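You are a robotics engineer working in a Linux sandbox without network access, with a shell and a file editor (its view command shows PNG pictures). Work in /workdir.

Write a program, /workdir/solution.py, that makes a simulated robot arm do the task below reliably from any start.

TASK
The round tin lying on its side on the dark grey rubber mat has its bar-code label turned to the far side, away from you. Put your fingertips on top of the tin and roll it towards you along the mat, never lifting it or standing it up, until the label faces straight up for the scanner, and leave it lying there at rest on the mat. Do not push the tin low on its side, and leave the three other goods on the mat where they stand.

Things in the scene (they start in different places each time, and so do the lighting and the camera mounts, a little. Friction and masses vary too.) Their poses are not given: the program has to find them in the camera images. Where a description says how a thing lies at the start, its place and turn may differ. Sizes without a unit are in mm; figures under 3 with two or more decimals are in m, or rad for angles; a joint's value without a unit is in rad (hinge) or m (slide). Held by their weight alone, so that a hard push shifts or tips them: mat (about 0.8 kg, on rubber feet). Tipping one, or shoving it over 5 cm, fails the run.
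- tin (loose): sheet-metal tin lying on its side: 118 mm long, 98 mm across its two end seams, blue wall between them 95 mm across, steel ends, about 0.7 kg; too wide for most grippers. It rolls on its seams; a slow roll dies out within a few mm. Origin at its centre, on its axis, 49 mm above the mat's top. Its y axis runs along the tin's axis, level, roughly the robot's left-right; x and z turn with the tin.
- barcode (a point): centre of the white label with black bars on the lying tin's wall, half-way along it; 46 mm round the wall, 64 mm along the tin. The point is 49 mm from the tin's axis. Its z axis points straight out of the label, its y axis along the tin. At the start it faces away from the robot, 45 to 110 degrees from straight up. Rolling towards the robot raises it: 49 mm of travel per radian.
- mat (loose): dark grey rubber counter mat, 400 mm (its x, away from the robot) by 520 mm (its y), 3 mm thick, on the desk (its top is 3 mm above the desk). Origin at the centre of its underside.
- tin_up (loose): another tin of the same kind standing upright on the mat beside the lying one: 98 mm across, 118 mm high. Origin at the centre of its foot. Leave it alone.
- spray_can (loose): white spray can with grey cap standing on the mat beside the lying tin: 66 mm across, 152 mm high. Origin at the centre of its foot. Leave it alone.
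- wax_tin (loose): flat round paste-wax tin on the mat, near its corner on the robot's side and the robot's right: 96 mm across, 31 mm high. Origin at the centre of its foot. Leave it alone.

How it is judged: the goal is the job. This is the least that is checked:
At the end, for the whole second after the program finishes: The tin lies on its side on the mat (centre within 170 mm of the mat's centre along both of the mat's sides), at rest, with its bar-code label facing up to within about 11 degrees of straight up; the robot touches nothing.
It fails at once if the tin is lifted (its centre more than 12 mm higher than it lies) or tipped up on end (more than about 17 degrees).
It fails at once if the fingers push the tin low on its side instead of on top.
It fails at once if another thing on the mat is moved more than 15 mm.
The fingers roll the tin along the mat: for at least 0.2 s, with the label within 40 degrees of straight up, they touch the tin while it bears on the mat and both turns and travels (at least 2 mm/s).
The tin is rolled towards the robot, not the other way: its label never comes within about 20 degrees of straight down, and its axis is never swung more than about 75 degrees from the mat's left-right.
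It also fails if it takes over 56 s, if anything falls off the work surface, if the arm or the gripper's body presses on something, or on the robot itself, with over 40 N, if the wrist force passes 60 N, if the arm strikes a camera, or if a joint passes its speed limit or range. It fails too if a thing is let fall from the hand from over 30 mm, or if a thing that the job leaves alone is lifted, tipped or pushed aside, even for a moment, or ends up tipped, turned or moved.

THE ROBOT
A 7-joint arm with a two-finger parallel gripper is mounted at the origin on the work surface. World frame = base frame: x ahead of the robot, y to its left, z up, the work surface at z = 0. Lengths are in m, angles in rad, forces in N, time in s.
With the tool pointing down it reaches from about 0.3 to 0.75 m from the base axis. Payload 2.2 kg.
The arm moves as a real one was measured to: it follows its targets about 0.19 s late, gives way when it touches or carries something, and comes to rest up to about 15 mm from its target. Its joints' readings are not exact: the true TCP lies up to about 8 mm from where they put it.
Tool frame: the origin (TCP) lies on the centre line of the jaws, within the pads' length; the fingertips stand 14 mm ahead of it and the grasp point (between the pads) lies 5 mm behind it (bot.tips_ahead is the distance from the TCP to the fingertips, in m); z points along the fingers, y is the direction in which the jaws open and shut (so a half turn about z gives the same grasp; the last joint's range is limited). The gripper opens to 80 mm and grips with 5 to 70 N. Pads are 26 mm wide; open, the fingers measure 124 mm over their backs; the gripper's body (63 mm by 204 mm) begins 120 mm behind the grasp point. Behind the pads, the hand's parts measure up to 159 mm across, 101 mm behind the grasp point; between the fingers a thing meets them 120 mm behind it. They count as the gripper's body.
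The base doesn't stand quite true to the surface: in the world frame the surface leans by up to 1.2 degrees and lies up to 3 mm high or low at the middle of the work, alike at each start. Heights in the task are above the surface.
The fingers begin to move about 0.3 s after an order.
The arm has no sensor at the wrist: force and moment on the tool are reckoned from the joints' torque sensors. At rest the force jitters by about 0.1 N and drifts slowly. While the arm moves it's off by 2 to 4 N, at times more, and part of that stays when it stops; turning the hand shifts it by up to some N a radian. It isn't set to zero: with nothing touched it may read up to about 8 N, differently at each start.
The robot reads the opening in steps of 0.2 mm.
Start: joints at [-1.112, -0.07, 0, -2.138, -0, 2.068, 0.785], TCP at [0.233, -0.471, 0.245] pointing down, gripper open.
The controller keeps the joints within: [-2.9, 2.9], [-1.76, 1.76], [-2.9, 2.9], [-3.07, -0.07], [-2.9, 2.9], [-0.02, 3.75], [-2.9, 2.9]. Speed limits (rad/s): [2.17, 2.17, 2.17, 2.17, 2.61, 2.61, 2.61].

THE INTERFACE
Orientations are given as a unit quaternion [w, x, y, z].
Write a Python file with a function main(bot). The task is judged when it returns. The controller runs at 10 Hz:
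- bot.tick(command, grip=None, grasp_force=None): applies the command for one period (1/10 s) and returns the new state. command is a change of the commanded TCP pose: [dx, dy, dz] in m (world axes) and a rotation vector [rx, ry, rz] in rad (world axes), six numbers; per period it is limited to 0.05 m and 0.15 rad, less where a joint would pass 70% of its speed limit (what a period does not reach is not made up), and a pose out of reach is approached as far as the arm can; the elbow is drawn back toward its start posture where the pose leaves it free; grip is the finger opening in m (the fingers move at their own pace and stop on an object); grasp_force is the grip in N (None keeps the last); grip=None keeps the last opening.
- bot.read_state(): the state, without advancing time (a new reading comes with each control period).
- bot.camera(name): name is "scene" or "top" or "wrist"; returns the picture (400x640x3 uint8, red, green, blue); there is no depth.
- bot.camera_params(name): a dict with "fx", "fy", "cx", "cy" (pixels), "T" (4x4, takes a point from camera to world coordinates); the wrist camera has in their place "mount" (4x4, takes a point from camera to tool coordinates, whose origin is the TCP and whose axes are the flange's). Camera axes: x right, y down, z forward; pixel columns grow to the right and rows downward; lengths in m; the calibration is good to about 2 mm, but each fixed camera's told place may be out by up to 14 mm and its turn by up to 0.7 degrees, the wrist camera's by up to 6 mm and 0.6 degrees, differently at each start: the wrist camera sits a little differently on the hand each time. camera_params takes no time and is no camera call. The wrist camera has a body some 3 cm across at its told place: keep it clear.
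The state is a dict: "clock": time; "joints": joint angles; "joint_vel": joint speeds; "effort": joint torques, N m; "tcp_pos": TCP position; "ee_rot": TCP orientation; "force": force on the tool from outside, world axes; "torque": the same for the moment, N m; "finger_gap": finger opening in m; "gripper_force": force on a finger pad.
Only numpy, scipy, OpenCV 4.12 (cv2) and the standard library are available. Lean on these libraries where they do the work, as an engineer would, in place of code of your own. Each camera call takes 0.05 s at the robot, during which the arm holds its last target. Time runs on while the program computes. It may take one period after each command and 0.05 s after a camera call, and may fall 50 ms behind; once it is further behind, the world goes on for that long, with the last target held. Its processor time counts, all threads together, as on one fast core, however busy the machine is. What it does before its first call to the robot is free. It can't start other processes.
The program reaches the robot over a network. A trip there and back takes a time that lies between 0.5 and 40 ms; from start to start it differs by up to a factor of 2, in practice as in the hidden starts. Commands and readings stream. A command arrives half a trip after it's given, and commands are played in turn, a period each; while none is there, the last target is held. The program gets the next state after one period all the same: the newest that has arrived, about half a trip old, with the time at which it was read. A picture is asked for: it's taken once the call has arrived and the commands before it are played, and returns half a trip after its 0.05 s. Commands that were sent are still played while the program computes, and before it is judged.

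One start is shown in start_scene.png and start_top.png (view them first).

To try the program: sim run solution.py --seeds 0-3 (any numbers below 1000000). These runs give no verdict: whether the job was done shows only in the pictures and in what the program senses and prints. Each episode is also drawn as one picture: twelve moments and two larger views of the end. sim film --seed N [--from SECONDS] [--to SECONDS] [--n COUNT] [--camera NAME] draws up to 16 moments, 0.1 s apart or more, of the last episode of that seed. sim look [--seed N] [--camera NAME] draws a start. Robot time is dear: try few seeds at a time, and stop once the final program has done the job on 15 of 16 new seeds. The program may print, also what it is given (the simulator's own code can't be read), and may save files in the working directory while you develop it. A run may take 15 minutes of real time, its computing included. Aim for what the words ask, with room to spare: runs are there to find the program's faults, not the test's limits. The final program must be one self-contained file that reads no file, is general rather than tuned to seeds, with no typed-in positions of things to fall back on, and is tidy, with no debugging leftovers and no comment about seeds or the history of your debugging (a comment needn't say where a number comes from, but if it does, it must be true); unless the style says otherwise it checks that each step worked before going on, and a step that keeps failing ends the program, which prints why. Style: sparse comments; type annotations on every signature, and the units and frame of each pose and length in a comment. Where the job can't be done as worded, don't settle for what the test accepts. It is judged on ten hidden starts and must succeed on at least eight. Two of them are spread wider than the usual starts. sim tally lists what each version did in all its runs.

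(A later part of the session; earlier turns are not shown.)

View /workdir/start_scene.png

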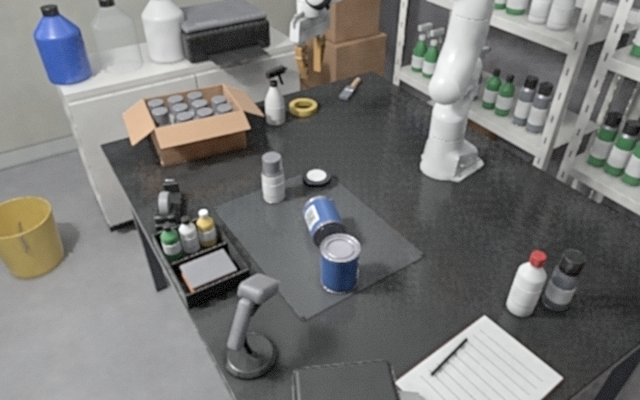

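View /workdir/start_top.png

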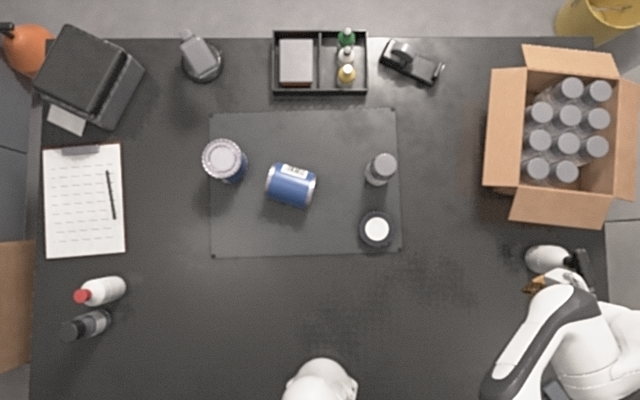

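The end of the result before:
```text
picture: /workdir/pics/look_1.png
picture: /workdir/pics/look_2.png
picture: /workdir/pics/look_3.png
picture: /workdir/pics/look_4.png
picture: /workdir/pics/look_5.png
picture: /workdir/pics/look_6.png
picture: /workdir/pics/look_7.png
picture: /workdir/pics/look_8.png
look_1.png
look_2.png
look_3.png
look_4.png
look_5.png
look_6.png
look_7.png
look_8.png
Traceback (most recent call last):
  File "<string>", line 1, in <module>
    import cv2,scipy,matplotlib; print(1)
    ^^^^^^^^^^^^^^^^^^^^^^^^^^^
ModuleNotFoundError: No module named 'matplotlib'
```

```bash
cd /workdir; python3 -c "
import cv2,numpy as np
im=[cv2.imread(f'pics/look_{i}.png') for i in range(1,9)]
print([i.shape for i in im])
cv2.imwrite('m.png',np.vstack([np.hstack(im[i:i+2]) for i in (0,2,4,6)]))"
```

View /workdir/m.png

```text
[(400, 640, 3), (400, 640, 3), (400, 640, 3), (400, 640, 3), (400, 640, 3), (400, 640, 3), (400, 640, 3), (400, 640, 3)]
```

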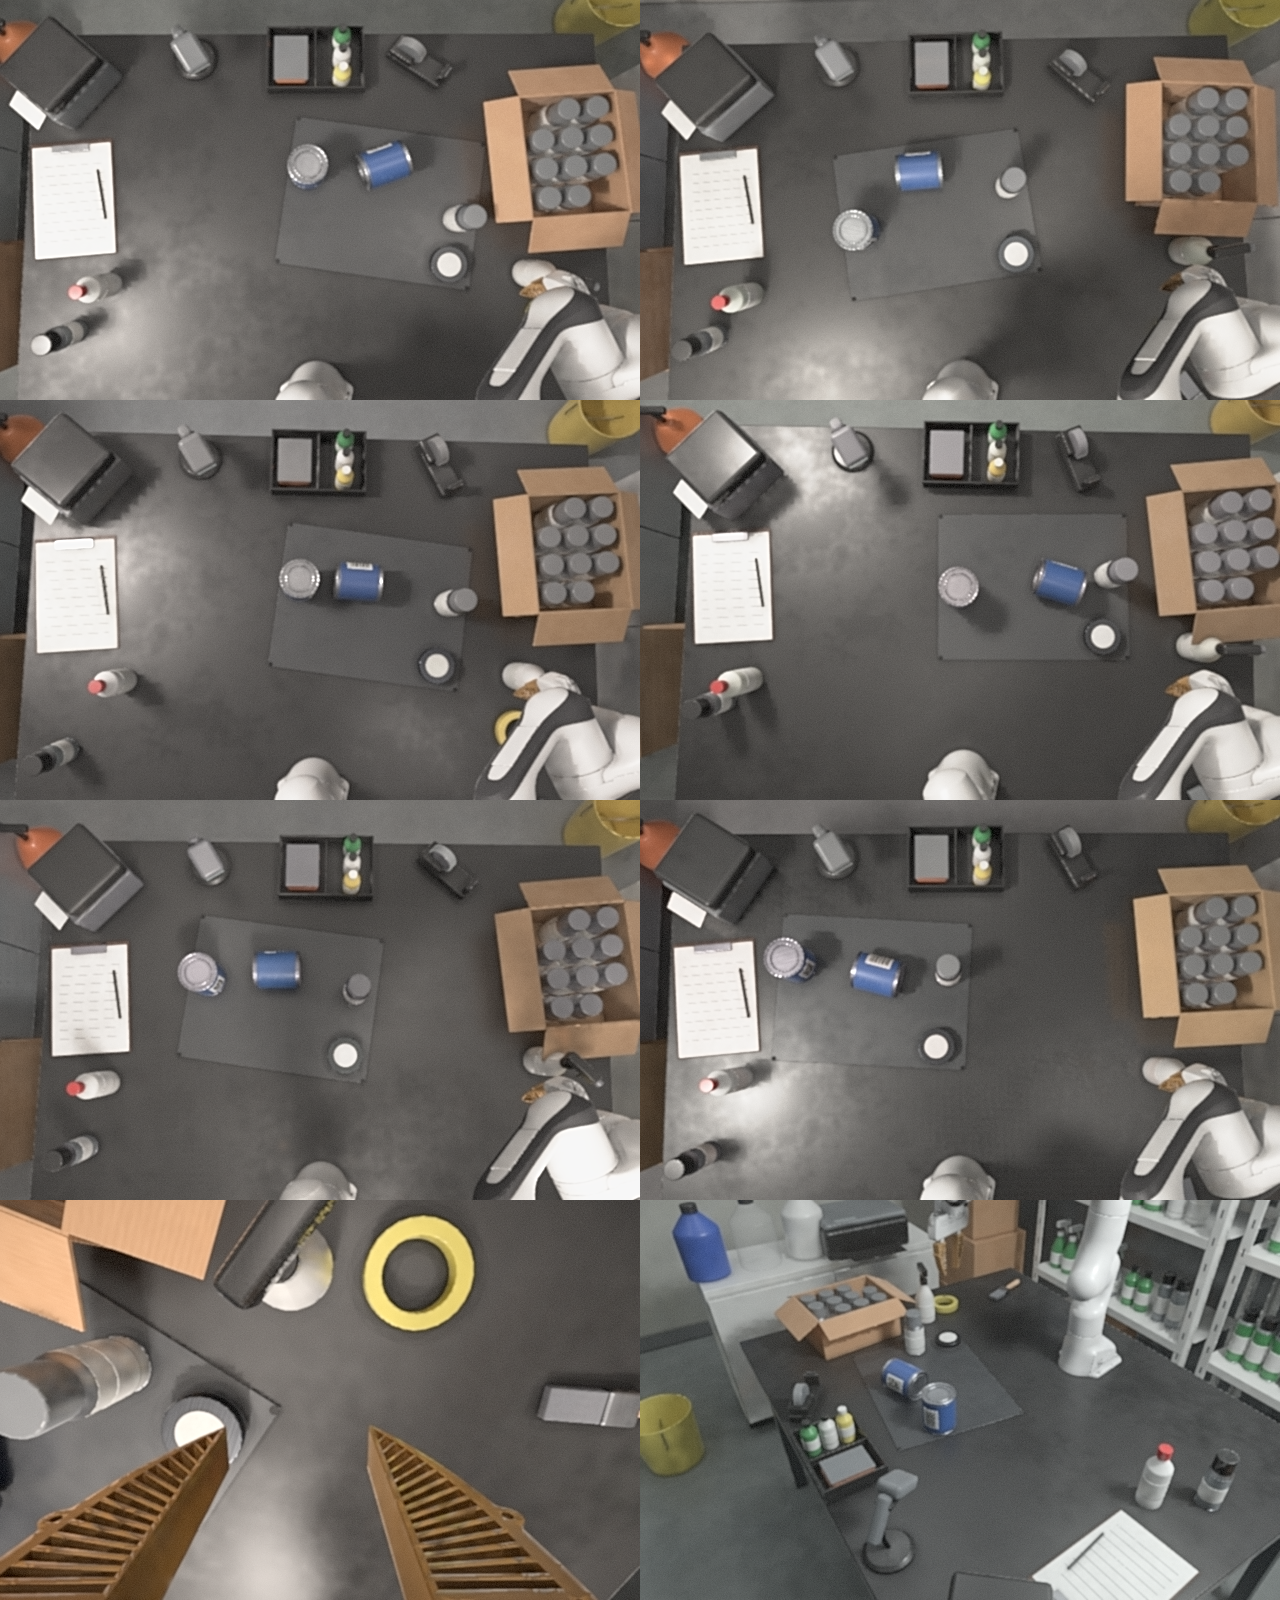

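```bash
cd /workdir; mkdir -p d; cat > probe.py <<'E'
import numpy as np, cv2, pickle, time
from scipy.spatial.transform import Rotation as Ro
def rot(s): q=s['ee_rot']; return Ro.from_quat([q[1],q[2],q[3],q[0]])
def main(bot):
    np.set_printoptions(precision=4,suppress=True,linewidth=160)
    s=bot.read_state(); print(s)
    P={n:bot.camera_params(n) for n in('top','scene','wrist')}; print(P)
    top=bot.camera('top'); D=dict(P=P,top=top,scene=bot.camera('scene'),shots=[],log=[])
    h=cv2.cvtColor(top,cv2.COLOR_RGB2HSV); m=cv2.inRange(h,(100,80,40),(125,255,255))
    n,l,st,c=cv2.connectedComponentsWithStats(m); i=1+st[1:,4].argmax()
    p=P['top'];T=np.array(p['T']); v,u=np.nonzero(l==i)
    d=np.c_[(u-p['cx'])/p['fx'],(v-p['cy'])/p['fy'],np.ones(len(u))]@T[:3,:3].T
    W=T[:3,3]+d*((0.06-T[2,3])/d[:,2])[:,None]
    (cx,cy),(a,b),ang=cv2.minAreaRect(W[:,:2].astype('f4')*1000); print(cx,cy,a,b,ang)
    yaw=np.radians((ang+45)%90-45); c=np.array([cx,cy,0])/1000
    cmd=[np.array(s['tcp_pos']),rot(s)]
    def tick(p,R,g=None):
        s=bot.tick(np.r_[p-cmd[0],(R*cmd[1].inv()).as_rotvec()],grip=g); cmd[:]=[p.copy(),R]
        D['log'].append((p.copy(),s)); return s
    def move(p,R,T,g=None,w=0):
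        p0,R0=cmd; rv=(R*R0.inv()).as_rotvec(); n=int(T*10)
        for k in range(1,n+1):
            t=k/n;t=t*t*(3-2*t); tick(p0+(p-p0)*t,Ro.from_rotvec(rv*t)*R0,g)
        for k in range(w): s=tick(p,R)
    def shot():
        im=bot.camera('wrist'); s=bot.read_state(); D['shots'].append((im,s,bot.camera('scene')));print('shot',s['clock'],cmd[0],s['tcp_pos']-cmd[0],(rot(s)*cmd[1].inv()).as_rotvec(),s['force'],s['joints'])
    R=Ro.from_euler('z',yaw)*Ro.from_euler('x',np.pi)
    print(cmd[1].as_matrix())
    if abs((R*cmd[1].inv()).magnitude())>1.8: R=R*Ro.from_euler('z',np.pi)
    f=np.array([np.cos(yaw),np.sin(yaw),0]);z=np.array([0,0,1.])
    move(cmd[0]+z*.09,cmd[1],1)
    move(c+z*.3,R,2.5,w=8);shot()
    move(c+z*.2,R,1,w=8);shot()
    move(c+z*.15,R,1,g=.06,w=8);shot()
    f0=bot.read_state()['force'][2]
    p=cmd[0].copy()
    for k in range(80):
        p=p-z*.001; s=tick(p,R); print(round(s['clock'],2),p[2].round(4),s['tcp_pos']-p,s['force'])
        if s['force'][2]-f0>14:break
    for k in range(10):
        s=tick(p,R); print(round(s['clock'],2),p[2].round(4),s['tcp_pos']-p,s['force'])
    shot()
    for k in range(30):
        p=p-f*.001*(k<20); s=tick(p,R); print(round(s['clock'],2),p.round(4),s['tcp_pos']-p,s['force'])
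    shot()
    move(p+z*.04,R,1.5,w=8);shot()
    pickle.dump(D,open(f'd/probe_{int(cx)}_{int(cy)}.pk','wb'))
E
sim run probe.py --seeds 0; ls d
```

```text
seed 0: ran (22.83 s)
  peaks (forces smoothed over 0.04 s; joint_speed as a share of its limit): {'wrist_N': 18.55, 'joint_speed': 0.15}
  printed:
    {'clock': 0.0, 'joints': array([-1.112 , -0.0695,  0.    , -2.1375, -0.    ,  2.0678,  0.785 ]), 'joint_vel': array([-0.0014, -0.    , -0.001 ,  0.0001,  0.0006,  0.002 ,  0.0002]), 'effort': array([ -1.6712, -31.082 ,  -1.7065,  25.7536,   0.1429,   3.3885,   0.0867]), 'tcp_pos': array([ 0.2326, -0.4708,  0.245 ]), 'ee_rot': array([-0.0001,  0.8494, -0.5278, -0.0001]), 'force': array([ 2.4343,  3.1797, -5.2304]), 'torque': array([ 0.4832, -0.1508,  0.1321]), 'gripper_force': 0.0, 'finger_gap': 0.0804}
    {'top': {'fx': 452.07274958777134, 'fy': 452.07274958777134, 'cx': 315.16193544732454, 'cy': 199.28972670726463, 'T': array([[-0.013 , -0.9969,  0.078 ,  0.4076],
           [-0.9997,  0.0114, -0.0207,  0.028 ],
           [ 0.0198, -0.0783, -0.9967,  1.2205],
           [ 0.    ,  0.    ,  0.    ,  1.    ]])}, 'scene': {'fx': 496.14390021460144, 'fy': 496.14390021460144, 'cx': 324.1528910316034, 'cy': 197.2565823936369, 'T': array([[-0.8394,  0.3256, -0.4352,  1.1053],
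           [ 0.5434,  0.5142, -0.6635,  0.9925],
           [ 0.0077, -0.7935, -0.6086,  0.9624],
           [ 0.    ,  0.    ,  0.    ,  1.    ]])}, 'wrist': {'fx': 348.00896526426015, 'fy': 348.00896526426015, 'cx': 321.88235151679527, 'cy': 191.6802663955023, 'mount': array([[-0.    , -0.9618, -0.2738,  0.0816],
           [ 1.    , -0.0001,  0.0001,  0.0173],
           [-0.0001, -0.2738,  0.9618, -0.1706],
           [ 0.    ,  0.    ,  0.    ,  1.    ]])}}
    589.3561401367188 -180.91061401367188 92.89830017089844 104.0497817993164 18.597431182861328
    [[ 0.4429 -0.8966 -0.0001]
     [-0.8966 -0.4429  0.0003]
     [-0.0003  0.     -1.    ]]
    shot 4.4917 [ 0.5894 -0.1809  0.3   ] [-0.0007  0.003  -0.0036] [ 0.005  -0.0126 -0.0143] [-4.2558  1.3363 -6.5145] [-0.4962  0.1671  0.2154 -1.7147 -0.0288  1.8886  0.1997]
    shot 6.425 [ 0.5894 -0.1809  0.2   ] [-0.0007  0.0014 -0.0013] [ 0.0067  0.0137 -0.0129] [-3.1799  0.4749 -5.7753] [-0.3999  0.2514  0.1115 -1.8442 -0.0287  2.0789  0.1959]
    shot 8.3583 [ 0.5894 -0.1809  0.15  ] [-0.0015 -0.0001  0.0004] [-0.0012  0.0148 -0.0105] [-2.0268  1.0611 -5.7213] [-0.3529  0.3023  0.0606 -1.9011 -0.0287  2.1888  0.1928]
    8.53 0.149 [-0.0015 -0.0002  0.0013] [-2.1116  1.1593 -5.7055]
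    8.62 0.148 [-0.0015 -0.0002  0.0023] [-2.0691  1.0912 -5.8002]
    8.72 0.147 [-0.0014 -0.0004  0.0033] [-2.0515  1.1565 -5.6708]
    8.82 0.146 [-0.0015 -0.0005  0.0039] [-2.0948  1.2262 -5.7507]
    8.93 0.145 [-0.0017 -0.0005  0.0041] [-2.0733  1.1524 -5.466 ]
    9.03 0.144 [-0.0017 -0.0005  0.0041] [-2.4691  0.716  -5.4954]
    9.12 0.143 [-0.0018 -0.0006  0.004 ] [-2.6011  0.6637 -5.4356]
    9.22 0.142 [-0.0018 -0.0006  0.0039] [-2.7581  0.5061 -5.2301]
    9.32 0.141 [-0.0018 -0.0007  0.0039] [-2.624   0.6884 -4.9777]
    9.43 0.14 [-0.0019 -0.0008  0.0039] [-2.6781  0.5729 -5.1604]
    9.53 0.139 [-0.0019 -0.0008  0.0039] [-2.424   0.4562 -5.3825]
    9.62 0.138 [-0.0018 -0.0009  0.0039] [-2.5956  0.431  -5.098 ]
    9.72 0.137 [-0.0019 -0.0009  0.0039] [-2.7148 -0.0605 -5.271 ]
    9.82 0.136 [-0.0019 -0.001   0.0039] [-2.5828 -0.1727 -5.0889]
    9.93 0.135 [-0.0019 -0.001   0.0039] [-2.6122 -0.2556 -4.6225]
    10.03 0.134 [-0.0019 -0.0011  0.0039] [-3.0652 -0.3805 -4.9116]
    10.12 0.133 [-0.0019 -0.0011  0.0039] [-2.7309  0.0729 -4.6568]
    10.22 0.132 [-0.0019 -0.0011  0.0039] [-2.7923 -0.2347 -4.687 ]
    10.32 0.131 [-0.0019 -0.0012  0.0039] [-2.6923 -0.2881 -4.4585]
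    10.43 0.13 [-0.0019 -0.0012  0.0039] [-2.655  -0.2171 -4.4993]
    10.53 0.129 [-0.0019 -0.0012  0.0039] [-2.8967 -0.0389 -4.6445]
    10.62 0.128 [-0.0019 -0.0013  0.004 ] [-2.797  -0.015  -4.4908]
    10.72 0.127 [-0.002  -0.0013  0.0039] [-2.7283 -0.113  -4.3212]
    10.82 0.126 [-0.002  -0.0014  0.0039] [-2.8888 -0.0884 -4.1665]
    10.93 0.125 [-0.002  -0.0014  0.004 ] [-2.967   0.1499 -4.374 ]
    11.03 0.124 [-0.002  -0.0014  0.0039] [-2.8367  0.1762 -4.4567]
    11.12 0.123 [-0.002  -0.0014  0.004 ] [-3.0759 -0.0013 -4.6654]
    11.22 0.122 [-0.002  -0.0015  0.004 ] [-3.1169 -0.0044 -4.8687]
    11.32 0.121 [-0.002  -0.0015  0.004 ] [-3.5883 -0.1005 -5.0935]
    11.43 0.12 [-0.002  -0.0015  0.004 ] [-3.4784 -0.0045 -5.1422]
    11.53 0.119 [-0.002  -0.0015  0.004 ] [-3.5451  0.1428 -5.1461]
    11.62 0.118 [-0.002  -0.0015  0.004 ] [-3.6416  0.2825 -4.9706]
    11.72 0.117 [-0.002  -0.0016  0.004 ] [-3.2948  0.21   -4.9813]
    11.82 0.116 [-0.0019 -0.0016  0.0041] [-3.2861  0.3002 -4.3083]
    11.93 0.115 [-0.0016 -0.0016  0.0049] [-3.2907  0.4674 -4.0412]
    12.03 0.114 [-0.0014 -0.0015  0.0058] [-3.2523  0.2149 -4.187 ]
    12.12 0.113 [-0.0012 -0.0014  0.0066] [-3.2249  0.3889 -3.5779]
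    12.22 0.112 [-0.001  -0.0014  0.0074] [-3.3967  0.6576 -3.2383]
    12.32 0.111 [-0.0008 -0.0013  0.0082] [-3.5927  0.8678 -2.7871]
    12.43 0.11 [-0.0005 -0.0013  0.009 ] [-3.6543  0.8734 -2.4312]
    12.53 0.109 [-0.0003 -0.0012  0.0098] [-3.585   0.9584 -1.9556]
    12.62 0.108 [-0.     -0.0011  0.0107] [-3.5831  1.1069 -1.5448]
    12.72 0.107 [ 0.0003 -0.001   0.0115] [-3.6262  1.2673 -0.9979]
    12.82 0.106 [ 0.0005 -0.001   0.0124] [-3.4375  1.4097 -0.5812]
    12.93 0.105 [ 0.0008 -0.0009  0.0133] [-3.5041  1.2973 -0.178 ]
    13.03 0.104 [ 0.001  -0.0008  0.0141] [-3.5145  1.2337  0.3332]
    13.12 0.103 [ 0.0013 -0.0007  0.015 ] [-3.5119  1.4276  0.956 ]
    13.22 0.102 [ 0.0015 -0.0006  0.0159] [-3.5636  1.3605  1.3295]
    13.32 0.101 [ 0.0018 -0.0005  0.0168] [-3.8157  1.2825  1.6544]
    13.43 0.1 [ 0.0021 -0.0004  0.0176] [-4.0211  1.6015  2.2027]
    13.53 0.099 [ 0.0024 -0.0003  0.0185] [-4.1615  1.7481  2.7502]
    13.62 0.098 [ 0.0027 -0.0002  0.0194] [-4.1116  1.602   3.0667]
    13.72 0.097 [ 0.003  -0.0001  0.0203] [-4.1257  1.6803  3.3995]
    13.82 0.096 [ 0.0033 -0.      0.0211] [-4.0219  1.8406  3.8732]
    13.93 0.095 [0.0036 0.0001 0.022 ] [-4.1838  1.9767  4.5079]
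    14.03 0.094 [0.0039 0.0002 0.0229] [-4.279   2.2547  4.8408]
    14.12 0.093 [0.0042 0.0003 0.0238] [-4.344   2.4354  5.358 ]
    14.22 0.092 [0.0046 0.0004 0.0247] [-4.4615  2.591   5.8976]
    14.32 0.091 [0.0049 0.0005 0.0256] [-4.4061  2.5372  6.2123]
    14.43 0.09 [0.0053 0.0006 0.0264] [-4.4242  2.4341  6.7145]
    14.53 0.089 [0.0057 0.0008 0.0273] [-4.4473  2.4811  7.2511]
    14.62 0.088 [0.006  0.0009 0.0282] [-4.4601  2.3644  7.4722]
    14.72 0.087 [0.0064 0.0011 0.0291] [-4.4833  2.5969  7.7817]
    14.82 0.086 [0.0068 0.0012 0.0299] [-4.3707  2.7074  8.2721]
    14.93 0.086 [0.0073 0.0014 0.0298] [-4.2084  2.6476  8.5816]
    15.03 0.086 [0.0076 0.0015 0.0298] [-4.2877  2.7573  8.6709]
    15.12 0.086 [0.0077 0.0015 0.0298] [-4.4095  2.7092  8.7388]
    15.22 0.086 [0.0078 0.0016 0.0297] [-4.4486  2.6695  8.8298]
    15.32 0.086 [0.0078 0.0016 0.0297] [-4.3709  2.6312  8.7218]
    15.43 0.086 [0.0078 0.0016 0.0297] [-4.3539  2.6062  8.7508]
    15.53 0.086 [0.0078 0.0016 0.0297] [-4.4549  2.6074  8.6774]
    15.62 0.086 [0.0078 0.0016 0.0297] [-4.3619  2.6807  8.6917]
    15.72 0.086 [0.0078 0.0016 0.0297] [-4.394   2.5936  8.7141]
    15.82 0.086 [0.0078 0.0016 0.0297] [-4.4152  2.6249  8.6304]
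    shot 15.8917 [ 0.5894 -0.1809  0.086 ] [0.0078 0.0016 0.0298] [-0.0158 -0.0135 -0.0004] [-4.3329  2.6081  8.6941] [-0.3091  0.3507  0.0227 -1.9337 -0.0257  2.3016  0.1899]
    16.06 [ 0.5884 -0.1812  0.086 ] [0.0087 0.0019 0.0297] [-4.3098  2.6285  8.6536]
    16.16 [ 0.5875 -0.1815  0.086 ] [0.0097 0.0022 0.0297] [-4.3376  2.8804  8.9424]
    16.26 [ 0.5865 -0.1819  0.086 ] [0.0106 0.0025 0.0296] [-4.3563  3.0494  9.5597]
    16.36 [ 0.5856 -0.1822  0.086 ] [0.0116 0.0027 0.0295] [-4.453   3.2189 10.0803]
    16.46 [ 0.5846 -0.1825  0.086 ] [0.0125 0.003  0.0294] [-4.4008  3.3692 10.5045]
    16.56 [ 0.5837 -0.1828  0.086 ] [0.0135 0.0033 0.0293] [-4.3822  3.6293 10.924 ]
    16.66 [ 0.5827 -0.1831  0.086 ] [0.0144 0.0035 0.0292] [-4.4214  3.9204 11.3163]
    16.76 [ 0.5818 -0.1835  0.086 ] [0.0154 0.0038 0.0291] [-4.4891  4.2244 11.7208]
    16.86 [ 0.5808 -0.1838  0.086 ] [0.0163 0.0041 0.0291] [-4.2076  4.2743 11.833 ]
    16.96 [ 0.5799 -0.1841  0.086 ] [0.0171 0.0044 0.0291] [-4.0234  4.0951 11.6469]
    17.06 [ 0.5789 -0.1844  0.086 ] [0.0175 0.0045 0.0291] [-3.7381  4.3708 12.0322]
    17.16 [ 0.578  -0.1847  0.086 ] [0.0176 0.0046 0.0292] [-3.6599  4.3593 11.9799]
    17.26 [ 0.577  -0.1851  0.086 ] [0.0176 0.0046 0.0293] [-3.524   4.2959 11.7882]
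    17.36 [ 0.5761 -0.1854  0.086 ] [0.0176 0.0046 0.0294] [-3.4175  4.1273 11.7419]
    17.46 [ 0.5751 -0.1857  0.086 ] [0.0175 0.0045 0.0294] [-3.4645  3.7203 11.6875]
    17.56 [ 0.5742 -0.186   0.086 ] [0.0174 0.0045 0.0295] [-3.6771  3.4333 11.2598]
    17.66 [ 0.5732 -0.1863  0.086 ] [0.0173 0.0045 0.0296] [-3.8881  3.4398 11.0289]
    17.76 [ 0.5723 -0.1867  0.086 ] [0.0173 0.0045 0.0296] [-4.0563  3.8554 11.2025]
    17.86 [ 0.5713 -0.187   0.086 ] [0.0172 0.0045 0.0297] [-3.996   4.1404 11.1292]
    17.96 [ 0.5704 -0.1873  0.086 ] [0.0171 0.0045 0.0297] [-3.815   3.9435 11.3238]
    18.06 [ 0.5704 -0.1873  0.086 ] [0.0162 0.0042 0.0298] [-3.5591  4.0419 11.6379]
    18.16 [ 0.5704 -0.1873  0.086 ] [0.0153 0.0039 0.0299] [-3.5195  4.0395 11.4835]
    18.26 [ 0.5704 -0.1873  0.086 ] [0.0148 0.0037 0.0299] [-3.7534  3.7886 11.4119]
    18.36 [ 0.5704 -0.1873  0.086 ] [0.0145 0.0037 0.0299] [-3.64    3.6466 11.3581]
    18.46 [ 0.5704 -0.1873  0.086 ] [0.0145 0.0036 0.0299] [-3.6032  3.5847 11.3965]
    18.56 [ 0.5704 -0.1873  0.086 ] [0.0145 0.0036 0.0299] [-3.6365  3.5583 11.4209]
    18.66 [ 0.5704 -0.1873  0.086 ] [0.0145 0.0037 0.0299] [-3.545   3.5773 11.3318]
    18.76 [ 0.5704 -0.1873  0.086 ] [0.0145 0.0037 0.0299] [-3.6253  3.6156 11.4246]
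    18.86 [ 0.5704 -0.1873  0.086 ] [0.0145 0.0037 0.0299] [-3.5865  3.6254 11.4572]
    18.96 [ 0.5704 -0.1873  0.086 ] [0.0145 0.0036 0.0299] [-3.588   3.5375 11.4477]
    shot 19.025 [ 0.5704 -0.1873  0.086 ] [0.0145 0.0037 0.0299] [-0.0169 -0.0155 -0.0023] [-3.5337  3.5301 11.3571] [-0.309   0.3208  0.0094 -1.9797 -0.0199  2.3201  0.176 ]
    shot 21.4583 [ 0.5704 -0.1873  0.126 ] [ 0.0072 -0.0013 -0.0059] [-0.0168 -0.0035 -0.0057] [-2.517   0.9539 -6.0511] [-0.31    0.3073 -0.0003 -1.9847 -0.0199  2.3004  0.169 ]
seed 0 drawn, picture: /workdir/pics/film_1_0.png
1 run
probe_589_-180.pk
```

```bash
cd /workdir; python3 -c "
import cv2,numpy as np,pickle
D=pickle.load(open('d/probe_589_-180.pk','rb'))
im=[s[0][...,::-1] for s in D['shots']]
cv2.imwrite('m.png',np.vstack([np.hstack(im[i:i+2]) for i in (0,2,4)]))"
```

View /workdir/m.png

View /workdir/pics/film_1_0.png

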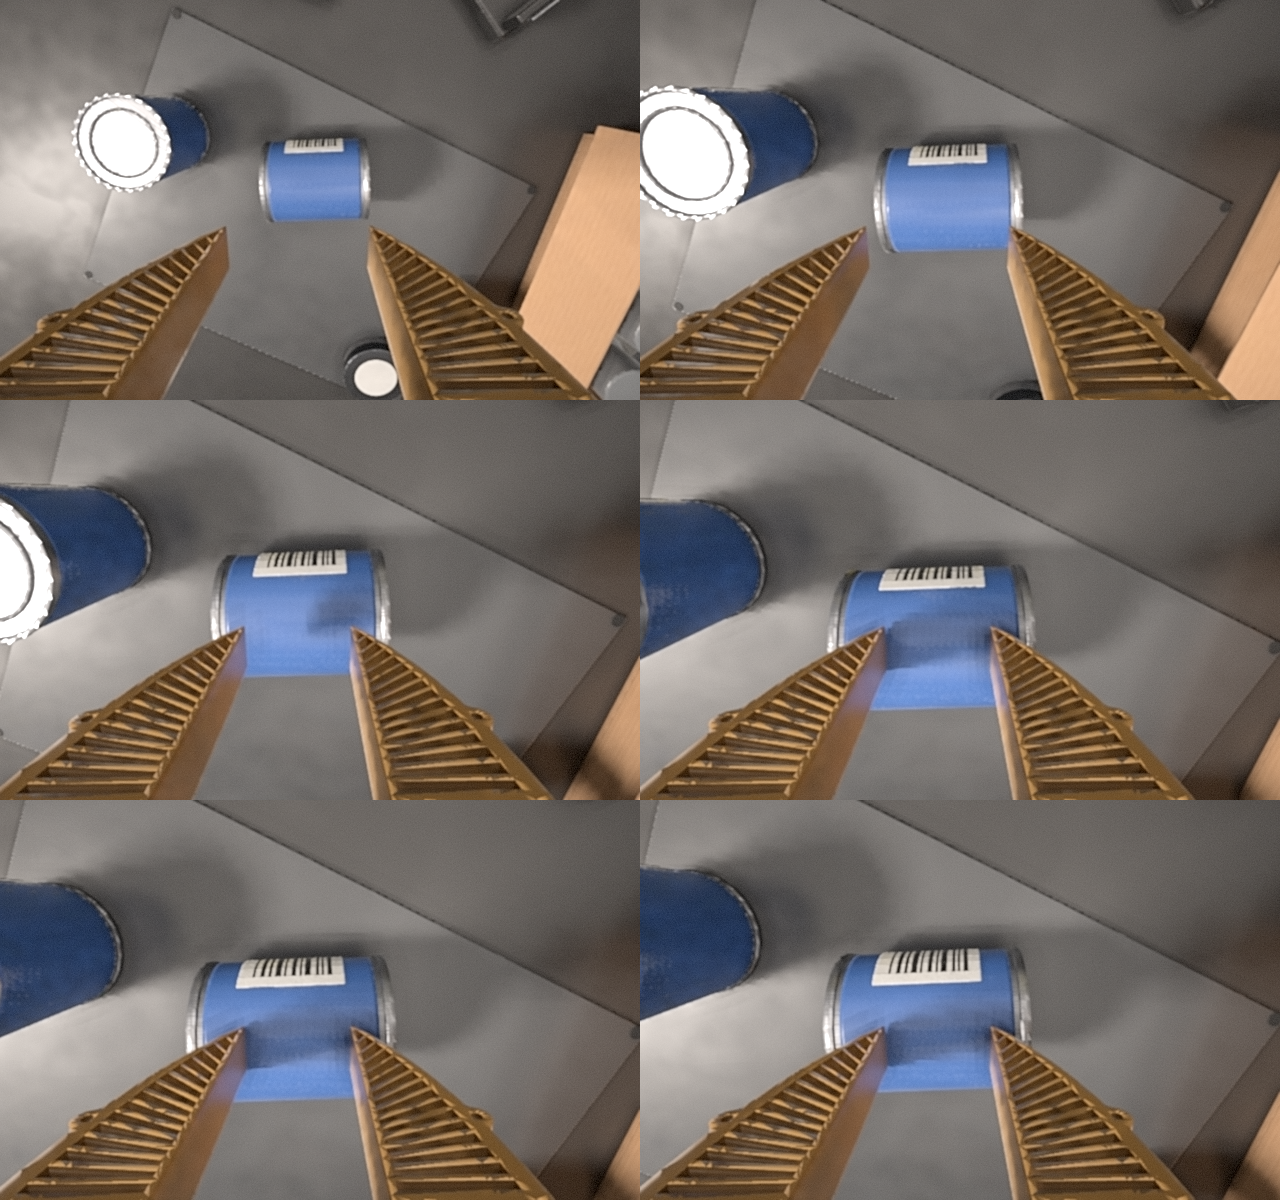

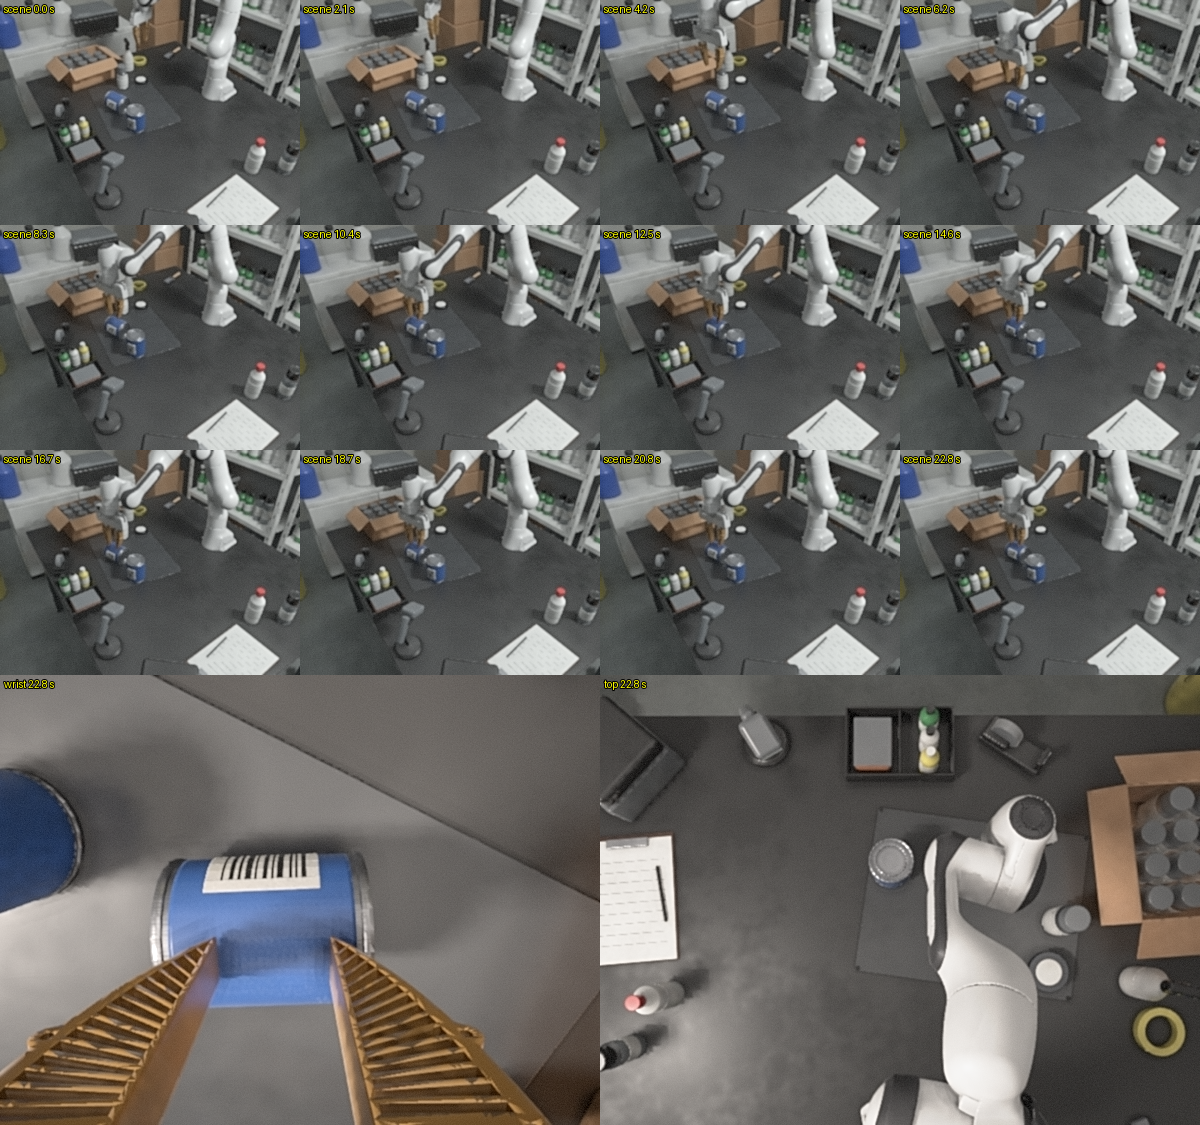

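```bash
cd /workdir; cat > solution.py <<'E'
"""Roll the lying tin towards the robot, in short fingertip strokes, until its label faces up.

Lengths are in m, angles in rad, forces in N, times in s. Poses are in the world frame
unless a comment says otherwise. Angles round the tin count from straight up, positive
away from the robot.
"""
from __future__ import annotations

from collections import deque
from dataclasses import dataclass
from typing import Any

import cv2
import numpy as np
from scipy.optimize import least_squares
from scipy.spatial.transform import Rotation

UP = np.array([0.0, 0.0, 1.0])
PERIOD = 0.1

SEAM_RADIUS = 0.049  # m
WALL_RADIUS = 0.0475  # m
WALL_HALF_LENGTH = 0.052  # m, the blue part
AXIS_HEIGHT = 0.052  # m above the desk
LABEL_HALF_ANGLE = 0.023 / WALL_RADIUS
TRAVEL_PER_RAD = SEAM_RADIUS + WALL_RADIUS  # m of fingertip travel per rad of roll

FINGER_GAP = 0.06  # m, puts both fingertips on the wall
TRANSIT_HEIGHT = 0.33  # m, world z of the TCP
SURVEY_CLEARANCE = 0.11  # m, fingertips above the tin's top
HOVER_CLEARANCE = 0.025  # m, fingertips above the tin's top
PRESS_FORCE = 6.0
MAX_STROKE = np.radians(42)  # keeps the fingertips near the tin's top
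AIM_TOLERANCE = np.radians(4)
FINAL_TOLERANCE = np.radians(8)
LAST_STROKE_START = 43.0  # s on the robot's clock


class StepFailed(Exception):
    """A step did not work; the message says why."""


@dataclass
class Tin:
    centre: np.ndarray  # m, world
    yaw: float  # rad about world z; 0 when the axis lies along world y

    @property
    def away(self) -> np.ndarray:
        """Level unit vector across the axis, pointing away from the robot."""
        return np.array([np.cos(self.yaw), np.sin(self.yaw), 0.0])

    @property
    def axis(self) -> np.ndarray:
        return np.cross(UP, self.away)


@dataclass
class View:
    image: np.ndarray  # RGB
    intrinsics: np.ndarray  # 3x3, pixels
    pose: np.ndarray  # 4x4, camera to world, m

    @property
    def eye(self) -> np.ndarray:
        return self.pose[:3, 3]

    def rays(self, pixels: np.ndarray) -> np.ndarray:
        """World directions through (column, row) pixels."""
        homogeneous = np.c_[pixels, np.ones(len(pixels))]
        return homogeneous @ np.linalg.inv(self.intrinsics).T @ self.pose[:3, :3].T

    def project(self, points: np.ndarray) -> np.ndarray:
        """(column, row) pixels of world points in m."""
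        homogeneous = (points - self.eye) @ self.pose[:3, :3] @ self.intrinsics.T
        return (homogeneous[..., :2] / homogeneous[..., 2:]).astype(np.float32)


def tool_rotation(state: dict[str, Any]) -> Rotation:
    return Rotation.from_quat(np.roll(state["ee_rot"], -1))


def take_view(bot: Any, name: str) -> View:
    image = bot.camera(name)
    params = bot.camera_params(name)
    intrinsics = np.array([[params["fx"], 0, params["cx"]], [0, params["fy"], params["cy"]], [0, 0, 1]])
    if "T" in params:
        return View(image, intrinsics, np.array(params["T"]))
    state = bot.read_state()
    tool = np.eye(4)  # tool to world, m
    tool[:3, :3], tool[:3, 3] = tool_rotation(state).as_matrix(), state["tcp_pos"]
    return View(image, intrinsics, tool @ np.array(params["mount"]))


def blue_mask(image: np.ndarray) -> np.ndarray:
    return cv2.inRange(cv2.cvtColor(image, cv2.COLOR_RGB2HSV), (98, 60, 30), (124, 255, 255))


def finger_mask(image: np.ndarray) -> np.ndarray:
    return cv2.inRange(cv2.cvtColor(image, cv2.COLOR_RGB2HSV), (3, 100, 50), (28, 255, 255))


def blue_outlines(image: np.ndarray) -> list[np.ndarray]:
    """Outlines of the sizeable blue patches, as (column, row) pixels."""
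    mask = cv2.morphologyEx(blue_mask(image), cv2.MORPH_OPEN, np.ones((3, 3), np.uint8))
    contours, _ = cv2.findContours(mask, cv2.RETR_EXTERNAL, cv2.CHAIN_APPROX_NONE)
    return [contour[:, 0] for contour in contours if cv2.contourArea(contour) > 100]


def wall_points(tin: Tin, angles: np.ndarray, offsets: np.ndarray) -> np.ndarray:
    """World points in m on the wall: a row per angle, a column per offset (m along the axis)."""
    normals = np.outer(np.sin(angles), tin.away) + np.outer(np.cos(angles), UP)
    return tin.centre + WALL_RADIUS * normals[:, None] + np.outer(offsets, tin.axis)


def find_tin(view: View) -> Tin:
    """Rough pose from overhead: the blue patch with the footprint of a lying tin."""
    footprint = 2 * np.array([WALL_RADIUS, WALL_HALF_LENGTH])  # m
    best, best_misfit = None, 0.035  # m
    for outline in blue_outlines(view.image):
        rays = view.rays(outline)
        points = view.eye + rays * ((AXIS_HEIGHT - view.eye[2]) / rays[:, 2:])  # m, world
        (x, y), sides, degrees = cv2.minAreaRect(points[:, :2].astype(np.float32))
        misfit = np.linalg.norm(np.sort(sides) - footprint)
        if misfit < best_misfit and 0.25 < np.hypot(x, y) < 0.85:
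            best = Tin(np.array([x, y, AXIS_HEIGHT]), np.radians((degrees + 45) % 90 - 45))
            best_misfit = misfit
    if best is None:
        raise StepFailed("no lying tin in the top picture")
    return best


def outline_misfit(pose: np.ndarray, eye: np.ndarray, rays: np.ndarray) -> np.ndarray:
    """By how many m each ray misses the wall's outline; pose is world x, y, z and yaw."""
    tin = Tin(pose[:3], pose[3])
    frame = np.c_[tin.away, UP, tin.axis]
    origin, directions = (eye - tin.centre) @ frame, rays @ frame  # tin frame, axis last
    directions /= np.linalg.norm(directions[:, :2], axis=1, keepdims=True)
    nearest = -directions[:, :2] @ origin[:2]
    radial = np.linalg.norm(origin[:2] + nearest[:, None] * directions[:, :2], axis=1)
    entry = nearest - np.sqrt(np.maximum(WALL_RADIUS**2 - radial**2, 0))
    axial = np.abs(origin[2] + entry * directions[:, 2])
    return np.maximum(radial - WALL_RADIUS, axial - WALL_HALF_LENGTH)


def fit_tin(view: View, guess: Tin) -> Tin:
    """Fit the cylinder to the outline of the blue wall in a wrist picture."""
    rims = wall_points(guess, np.linspace(-np.pi, np.pi, 24), np.array([-1, 1]) * WALL_HALF_LENGTH)
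    expected = cv2.convexHull(view.project(rims.reshape(-1, 3)))
    patches = [outline for outline in blue_outlines(view.image)
               if cv2.pointPolygonTest(expected, tuple(outline.mean(axis=0)), False) > 0]
    if not patches:
        raise StepFailed("the wrist camera does not see the tin where it should be")
    pixels = np.vstack(patches)

    # Edges made by the label, by glare or by the fingers are not the tin's outline.
    on_hull = np.zeros(view.image.shape[:2], np.uint8)
    cv2.polylines(on_hull, [cv2.convexHull(pixels)], True, 255, 4)
    on_hull[cv2.dilate(finger_mask(view.image), np.ones((11, 11), np.uint8)) > 0] = 0
    pixels = pixels[on_hull[pixels[:, 1], pixels[:, 0]] > 0]
    if len(pixels) < 100:
        raise StepFailed("too little of the tin's outline is visible")

    args = (view.eye, view.rays(pixels))
    fit = least_squares(outline_misfit, np.r_[guess.centre, guess.yaw], args=args, loss="soft_l1",
                        f_scale=0.002, x_scale=[1, 1, 1, 20], max_nfev=30)
    fit = least_squares(outline_misfit, fit.x, args=args, loss="cauchy",
                        f_scale=0.001, x_scale=[1, 1, 1, 20], max_nfev=30)
    if np.mean(np.abs(fit.fun) < 0.002) < 0.7 or abs(fit.x[2] - AXIS_HEIGHT) > 0.03:
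        raise StepFailed("the blue outline does not match a tin lying on the mat")
    return Tin(fit.x[:3], float(fit.x[3]))


def label_angle(view: View, tin: Tin) -> float | None:
    """Angle of the label's centre, or None if the label is out of sight."""
    to_eye = view.eye - tin.centre
    across, above = to_eye @ tin.away, to_eye[2]
    half_span = np.arccos(WALL_RADIUS / np.hypot(across, above)) - np.radians(14)
    step = np.radians(0.5)
    angles = np.arctan2(across, above) + np.arange(-half_span, half_span, step)
    pixels = view.project(wall_points(tin, angles, np.linspace(-0.02, 0.02, 61)))
    strip = cv2.remap(view.image, pixels, None, cv2.INTER_LINEAR)  # the wall, unrolled

    # Each row votes for or against being label; a window of the label's width gathers the votes.
    not_blue = blue_mask(strip) == 0
    votes = np.mean(np.where(not_blue, 1.0, -1.0) * (finger_mask(strip) == 0), axis=1)
    centres = np.radians(np.arange(-60, 130, 0.5))
    windows = np.abs(angles - centres[:, None]) < LABEL_HALF_ANGLE
    scores = windows @ votes
    best = int(np.argmax(scores))
    if scores[best] * step < np.radians(10):
        return None
    rows = strip[windows[best]].max(axis=2)
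    has_bars = np.percentile(rows, 10) < 0.7 * np.percentile(rows, 90)
    return float(centres[best]) if has_bars else None


class Arm:
    """Steers the measured TCP, trimming the command against the arm's sag and stiction."""

    def __init__(self, bot: Any) -> None:
        self.bot = bot
        self.state = bot.read_state()
        self.goal = self.position  # m, world: where the TCP should be
        self.command = self.position  # m, world: the controller's target
        self.rotation = tool_rotation(self.state)
        self.trim = np.zeros(3)  # m, world
        self.recent_goals = deque([self.goal] * 3, maxlen=3)  # spans the arm's lag

    @property
    def position(self) -> np.ndarray:
        """Measured TCP, m, world."""
        return np.array(self.state["tcp_pos"])

    @property
    def force_up(self) -> float:
        return float(self.state["force"][2])

    def step(self, goal: np.ndarray, rotation: Rotation | None = None, trim_height: bool = False) -> None:
        """One period towards a TCP goal (m, world)."""
        rotation = self.rotation if rotation is None else rotation
        command = goal + self.trim
        turn = (rotation * self.rotation.inv()).as_rotvec()
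        self.state = self.bot.tick(np.r_[command - self.command, turn], grip=FINGER_GAP)
        self.goal, self.command, self.rotation = goal, command, rotation
        self.recent_goals.append(goal)
        error = self.recent_goals[0] - self.position
        error -= np.clip(error, -0.0005, 0.0005)
        self.trim += np.clip(0.2 * error, -0.001, 0.001) * [1, 1, trim_height]
        self.trim = np.clip(self.trim, -0.025, 0.025)

    def move(self, goal: np.ndarray, rotation: Rotation | None = None, speed: float = 0.12) -> None:
        """Smooth straight move to a TCP goal (m, world) at a mean speed in m/s."""
        start, start_rotation = self.goal, self.rotation
        turn = np.zeros(3) if rotation is None else (rotation * start_rotation.inv()).as_rotvec()
        duration = max(np.linalg.norm(goal - start) / speed, np.linalg.norm(turn) / 0.7, 0.4)
        for t in np.linspace(0, 1, int(np.ceil(duration / PERIOD)) + 1)[1:]:
            share = t * t * (3 - 2 * t)
            self.step(start + share * (goal - start), Rotation.from_rotvec(share * turn) * start_rotation)

    def settle(self) -> None:
        """Wait in free space until the TCP rests near its goal."""
        for _ in range(15):
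            before = self.position
            self.step(self.goal, trim_height=True)
            still = np.linalg.norm(self.position - before) < 0.0006
            if still and np.linalg.norm(self.position - self.goal) < 0.004:
                return
        if np.linalg.norm(self.position - self.goal) > 0.02:
            raise StepFailed("the arm does not reach its goal")


def hover(arm: Arm, tin: Tin, lead: float, clearance: float) -> None:
    """Hold the fingertips `clearance` m above the tin's top and `lead` m beyond it."""
    goal = tin.centre + lead * tin.away + (WALL_RADIUS + clearance + arm.bot.tips_ahead) * UP
    arm.move(goal, hand_rotation(tin))
    arm.settle()


def hand_rotation(tin: Tin) -> Rotation:
    """Fingers down, jaws along the tin's axis, camera on the far side."""
    return Rotation.from_euler("xz", [np.pi, tin.yaw])


def observe(arm: Arm, guess: Tin) -> tuple[Tin, float | None]:
    """The tin's pose and label angle; a failed look is repeated from higher up."""
    for retries_left in (2, 1, 0):
        view = take_view(arm.bot, "wrist")
        try:
            tin = fit_tin(view, guess)
            return tin, label_angle(view, tin)
        except StepFailed:
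            if not retries_left:
                raise
            arm.move(arm.goal + 0.04 * UP + 0.015 * guess.away)
            arm.settle()


def press(arm: Arm) -> bool:
    """Lower the fingertips until they bear on the tin; False if they meet nothing."""
    floor = arm.position[2] - HOVER_CLEARANCE - 0.018  # m, world z of the TCP
    free_forces = []
    for _ in range(5):
        arm.step(arm.goal - 0.002 * UP)
        free_forces.append(arm.force_up)
    unloaded = np.median(free_forces)
    for _ in range(35):
        before = arm.position[2]
        arm.step(arm.goal - 0.002 * UP)
        stalled = before - arm.position[2] < 0.001
        if stalled and arm.force_up - unloaded > PRESS_FORCE - 1.0:
            return True
        if arm.position[2] < floor:
            break
    return False


def drag(arm: Arm, start: np.ndarray, direction: np.ndarray, distance: float) -> None:
    """Draw the pressing fingertips `distance` m from `start` (m, world) along a level direction."""
    floor = arm.position[2] - 0.012  # m, world z of the TCP
    end = start + distance * direction
    end[2] = arm.goal[2]
    origin = arm.goal
    for t in np.linspace(0, 1, int(max(distance / 0.028, 1.0) / PERIOD) + 1)[1:]:
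        arm.step(origin + t * t * (3 - 2 * t) * (end - origin))
        if arm.position[2] < floor:
            return
    for _ in range(4):
        arm.step(end)


def release(arm: Arm) -> None:
    """Ease off the tin and rise straight up."""
    clear = np.r_[arm.goal[:2], arm.position[2] + HOVER_CLEARANCE]  # m, world
    arm.move(clear, speed=0.03)


def stroke(arm: Arm, tin: Tin, roll: float) -> Tin:
    """Roll the tin by `roll` towards the robot; returns where it should then lie."""
    hover(arm, tin, WALL_RADIUS * roll / 2, HOVER_CLEARANCE)
    start = arm.goal
    touching = press(arm)
    if touching:
        drag(arm, start, -np.sign(roll) * tin.away, TRAVEL_PER_RAD * abs(roll))
    travel = (arm.position - start) @ tin.away if touching else 0.0  # m
    release(arm)
    return Tin(tin.centre + travel * SEAM_RADIUS / TRAVEL_PER_RAD * tin.away, tin.yaw)


def next_roll(label: float | None) -> float:
    """An equal share of the remaining roll, or a full stroke while the label is hidden."""
    if label is None:
        return MAX_STROKE
    return label / max(np.ceil(abs(label) / MAX_STROKE), 1)


def turn_label_up(arm: Arm) -> float:
    """Do the job; returns the label's final angle."""
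    tin = find_tin(take_view(arm.bot, "top"))
    arm.move(np.r_[arm.goal[:2], TRANSIT_HEIGHT])
    arm.move(np.r_[tin.centre[:2], TRANSIT_HEIGHT], hand_rotation(tin), speed=0.25)
    hover(arm, tin, 0.02, SURVEY_CLEARANCE)
    tin, label = observe(arm, tin)
    hover(arm, tin, WALL_RADIUS * next_roll(label) / 2, HOVER_CLEARANCE)
    tin, label = observe(arm, tin)

    failures = 0
    while label is None or abs(label) > AIM_TOLERANCE:
        if label is not None and -FINAL_TOLERANCE < label < 0:
            break
        if arm.state["clock"] > LAST_STROKE_START:
            if label is not None and abs(label) < FINAL_TOLERANCE:
                break
            raise StepFailed("no time is left for another stroke")
        roll, before = next_roll(label), tin
        tin = stroke(arm, tin, roll)
        hover(arm, tin, WALL_RADIUS * next_roll(None if label is None else label - roll) / 2, HOVER_CLEARANCE)
        tin, label = observe(arm, tin)
        rolled = (before.centre - tin.centre) @ tin.away / SEAM_RADIUS
        if label is None:
            raise StepFailed("the label did not come into sight")
        print(f"rolled {np.degrees(rolled):.0f} of {np.degrees(roll):.0f} deg, label at {np.degrees(label):.1f} deg")
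        failures = failures + 1 if rolled / roll < 0.3 else 0
        if failures == 3:
            raise StepFailed("the tin does not roll under the fingertips")
    return label


def main(bot: Any) -> None:
    arm = Arm(bot)
    try:
        label = turn_label_up(arm)
        print(f"done: the label is {np.degrees(label):.1f} deg from straight up")
    except StepFailed as failure:
        print(f"stopped: {failure}")
    arm.move(arm.goal + 0.06 * UP)
E
cat > off.py <<'E'
import pickle,time,numpy as np,cv2,solution as S
np.set_printoptions(precision=4,suppress=True)
D=pickle.load(open('d/probe_589_-180.pk','rb'))
class B:
    def camera(s,n): return s.im
    def camera_params(s,n): return D['P'][n]
    def read_state(s): return s.st
b=B(); b.im=D['top']; tin=S.find_tin(S.take_view(b,'top')); print(tin)
for L in(.051,.052,.053,.054):
  S.WALL_HALF_LENGTH=L;out=[]
  for im,st,_ in D['shots']:
    b.im,b.st=im,st; v=S.take_view(b,'wrist'); t0=time.time(); t=S.fit_tin(v,tin); l=S.label_angle(v,t)
    print(L,t.centre,round(np.degrees(t.yaw),1),l and round(np.degrees(l),1),round(time.time()-t0,3),st['tcp_pos'][2]-.014-.0475)
    o=im[...,::-1].copy(); o[S.blue_mask(im)>0]//=2
    for p in v.project(S.wall_points(t,np.radians(np.arange(-60,100,4)),np.array([-L,L])).reshape(-1,3)): o[int(p[1]+.5),int(p[0]+.5)]=(0,0,255)
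    for p in v.project(S.wall_points(t,l+np.array([-1,1])*S.LABEL_HALF_ANGLE,np.linspace(-.032,.032,20)).reshape(-1,3)): o[int(p[1]+.5),int(p[0]+.5)]=(0,255,0)
    out.append(cv2.resize(o[110:330,150:450],None,fx=2,fy=2,interpolation=0))
  if L==.052: cv2.imwrite('m.png',np.vstack([np.hstack(out[i:i+2]) for i in (0,2,4)]))
E
python3 off.py
```

View /workdir/m.png

```text
Tin(centre=array([ 0.5901, -0.1825,  0.052 ]), yaw=np.float64(0.33145503190044445))
0.051 [ 0.574  -0.1919  0.0527] 20.0 81.5 0.117 0.23490773620025296
0.051 [ 0.5749 -0.1892  0.0541] 20.0 82.5 0.086 0.13719840767165342
0.051 [ 0.5759 -0.1876  0.056 ] 20.1 82.0 0.093 0.08886487766716943
0.051 [ 0.5816 -0.1851  0.0565] 20.1 88.0 0.083 0.054251467138724724
0.051 [ 0.5751 -0.187   0.0559] 20.2 80.5 0.09 0.05439392077584655
0.051 [ 0.571  -0.1884  0.0564] 20.2 75.5 0.089 0.058599850662292716
0.052 [ 0.5721 -0.1925  0.0471] 19.9 83.5 0.088 0.23490773620025296
0.052 [ 0.5728 -0.1895  0.0497] 19.7 84.0 0.082 0.13719840767165342
0.052 [ 0.5743 -0.1876  0.0534] 19.6 83.0 0.083 0.08886487766716943
0.052 [ 0.5803 -0.1852  0.0545] 19.8 89.5 0.074 0.054251467138724724
0.052 [ 0.5737 -0.1871  0.0538] 19.7 81.5 0.101 0.05439392077584655
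0.052 [ 0.5695 -0.1883  0.054 ] 19.7 76.5 0.113 0.058599850662292716
0.053 [ 0.5692 -0.1932  0.0387] 20.0 86.5 0.09 0.23490773620025296
0.053 [ 0.5699 -0.1901  0.0439] 19.7 87.0 0.096 0.13719840767165342
0.053 [ 0.5721 -0.1877  0.0499] 19.2 85.0 0.11 0.08886487766716943
0.053 [ 0.5786 -0.1853  0.0521] 19.3 91.0 0.117 0.054251467138724724
0.053 [ 0.5718 -0.1872  0.0509] 19.4 84.0 0.135 0.05439392077584655
0.053 [ 0.5677 -0.1882  0.0511] 19.1 78.0 0.129 0.058599850662292716
0.054 [ 0.5657 -0.1941  0.0289] 19.9 None 0.12 0.23490773620025296
Traceback (most recent call last):
  File "/workdir/off.py", line 16, in <module>
    for p in v.project(S.wall_points(t,l+np.array([-1,1])*S.LABEL_HALF_ANGLE,np.linspace(-.032,.032,20)).reshape(-1,3)): o[int(p[1]+.5),int(p[0]+.5)]=(0,255,0)
                                       ~^~~~~~~~~~~~~~~~~~~~~~~~~~~~~~~~~~~~
TypeError: unsupported operand type(s) for +: 'NoneType' and 'float'
```

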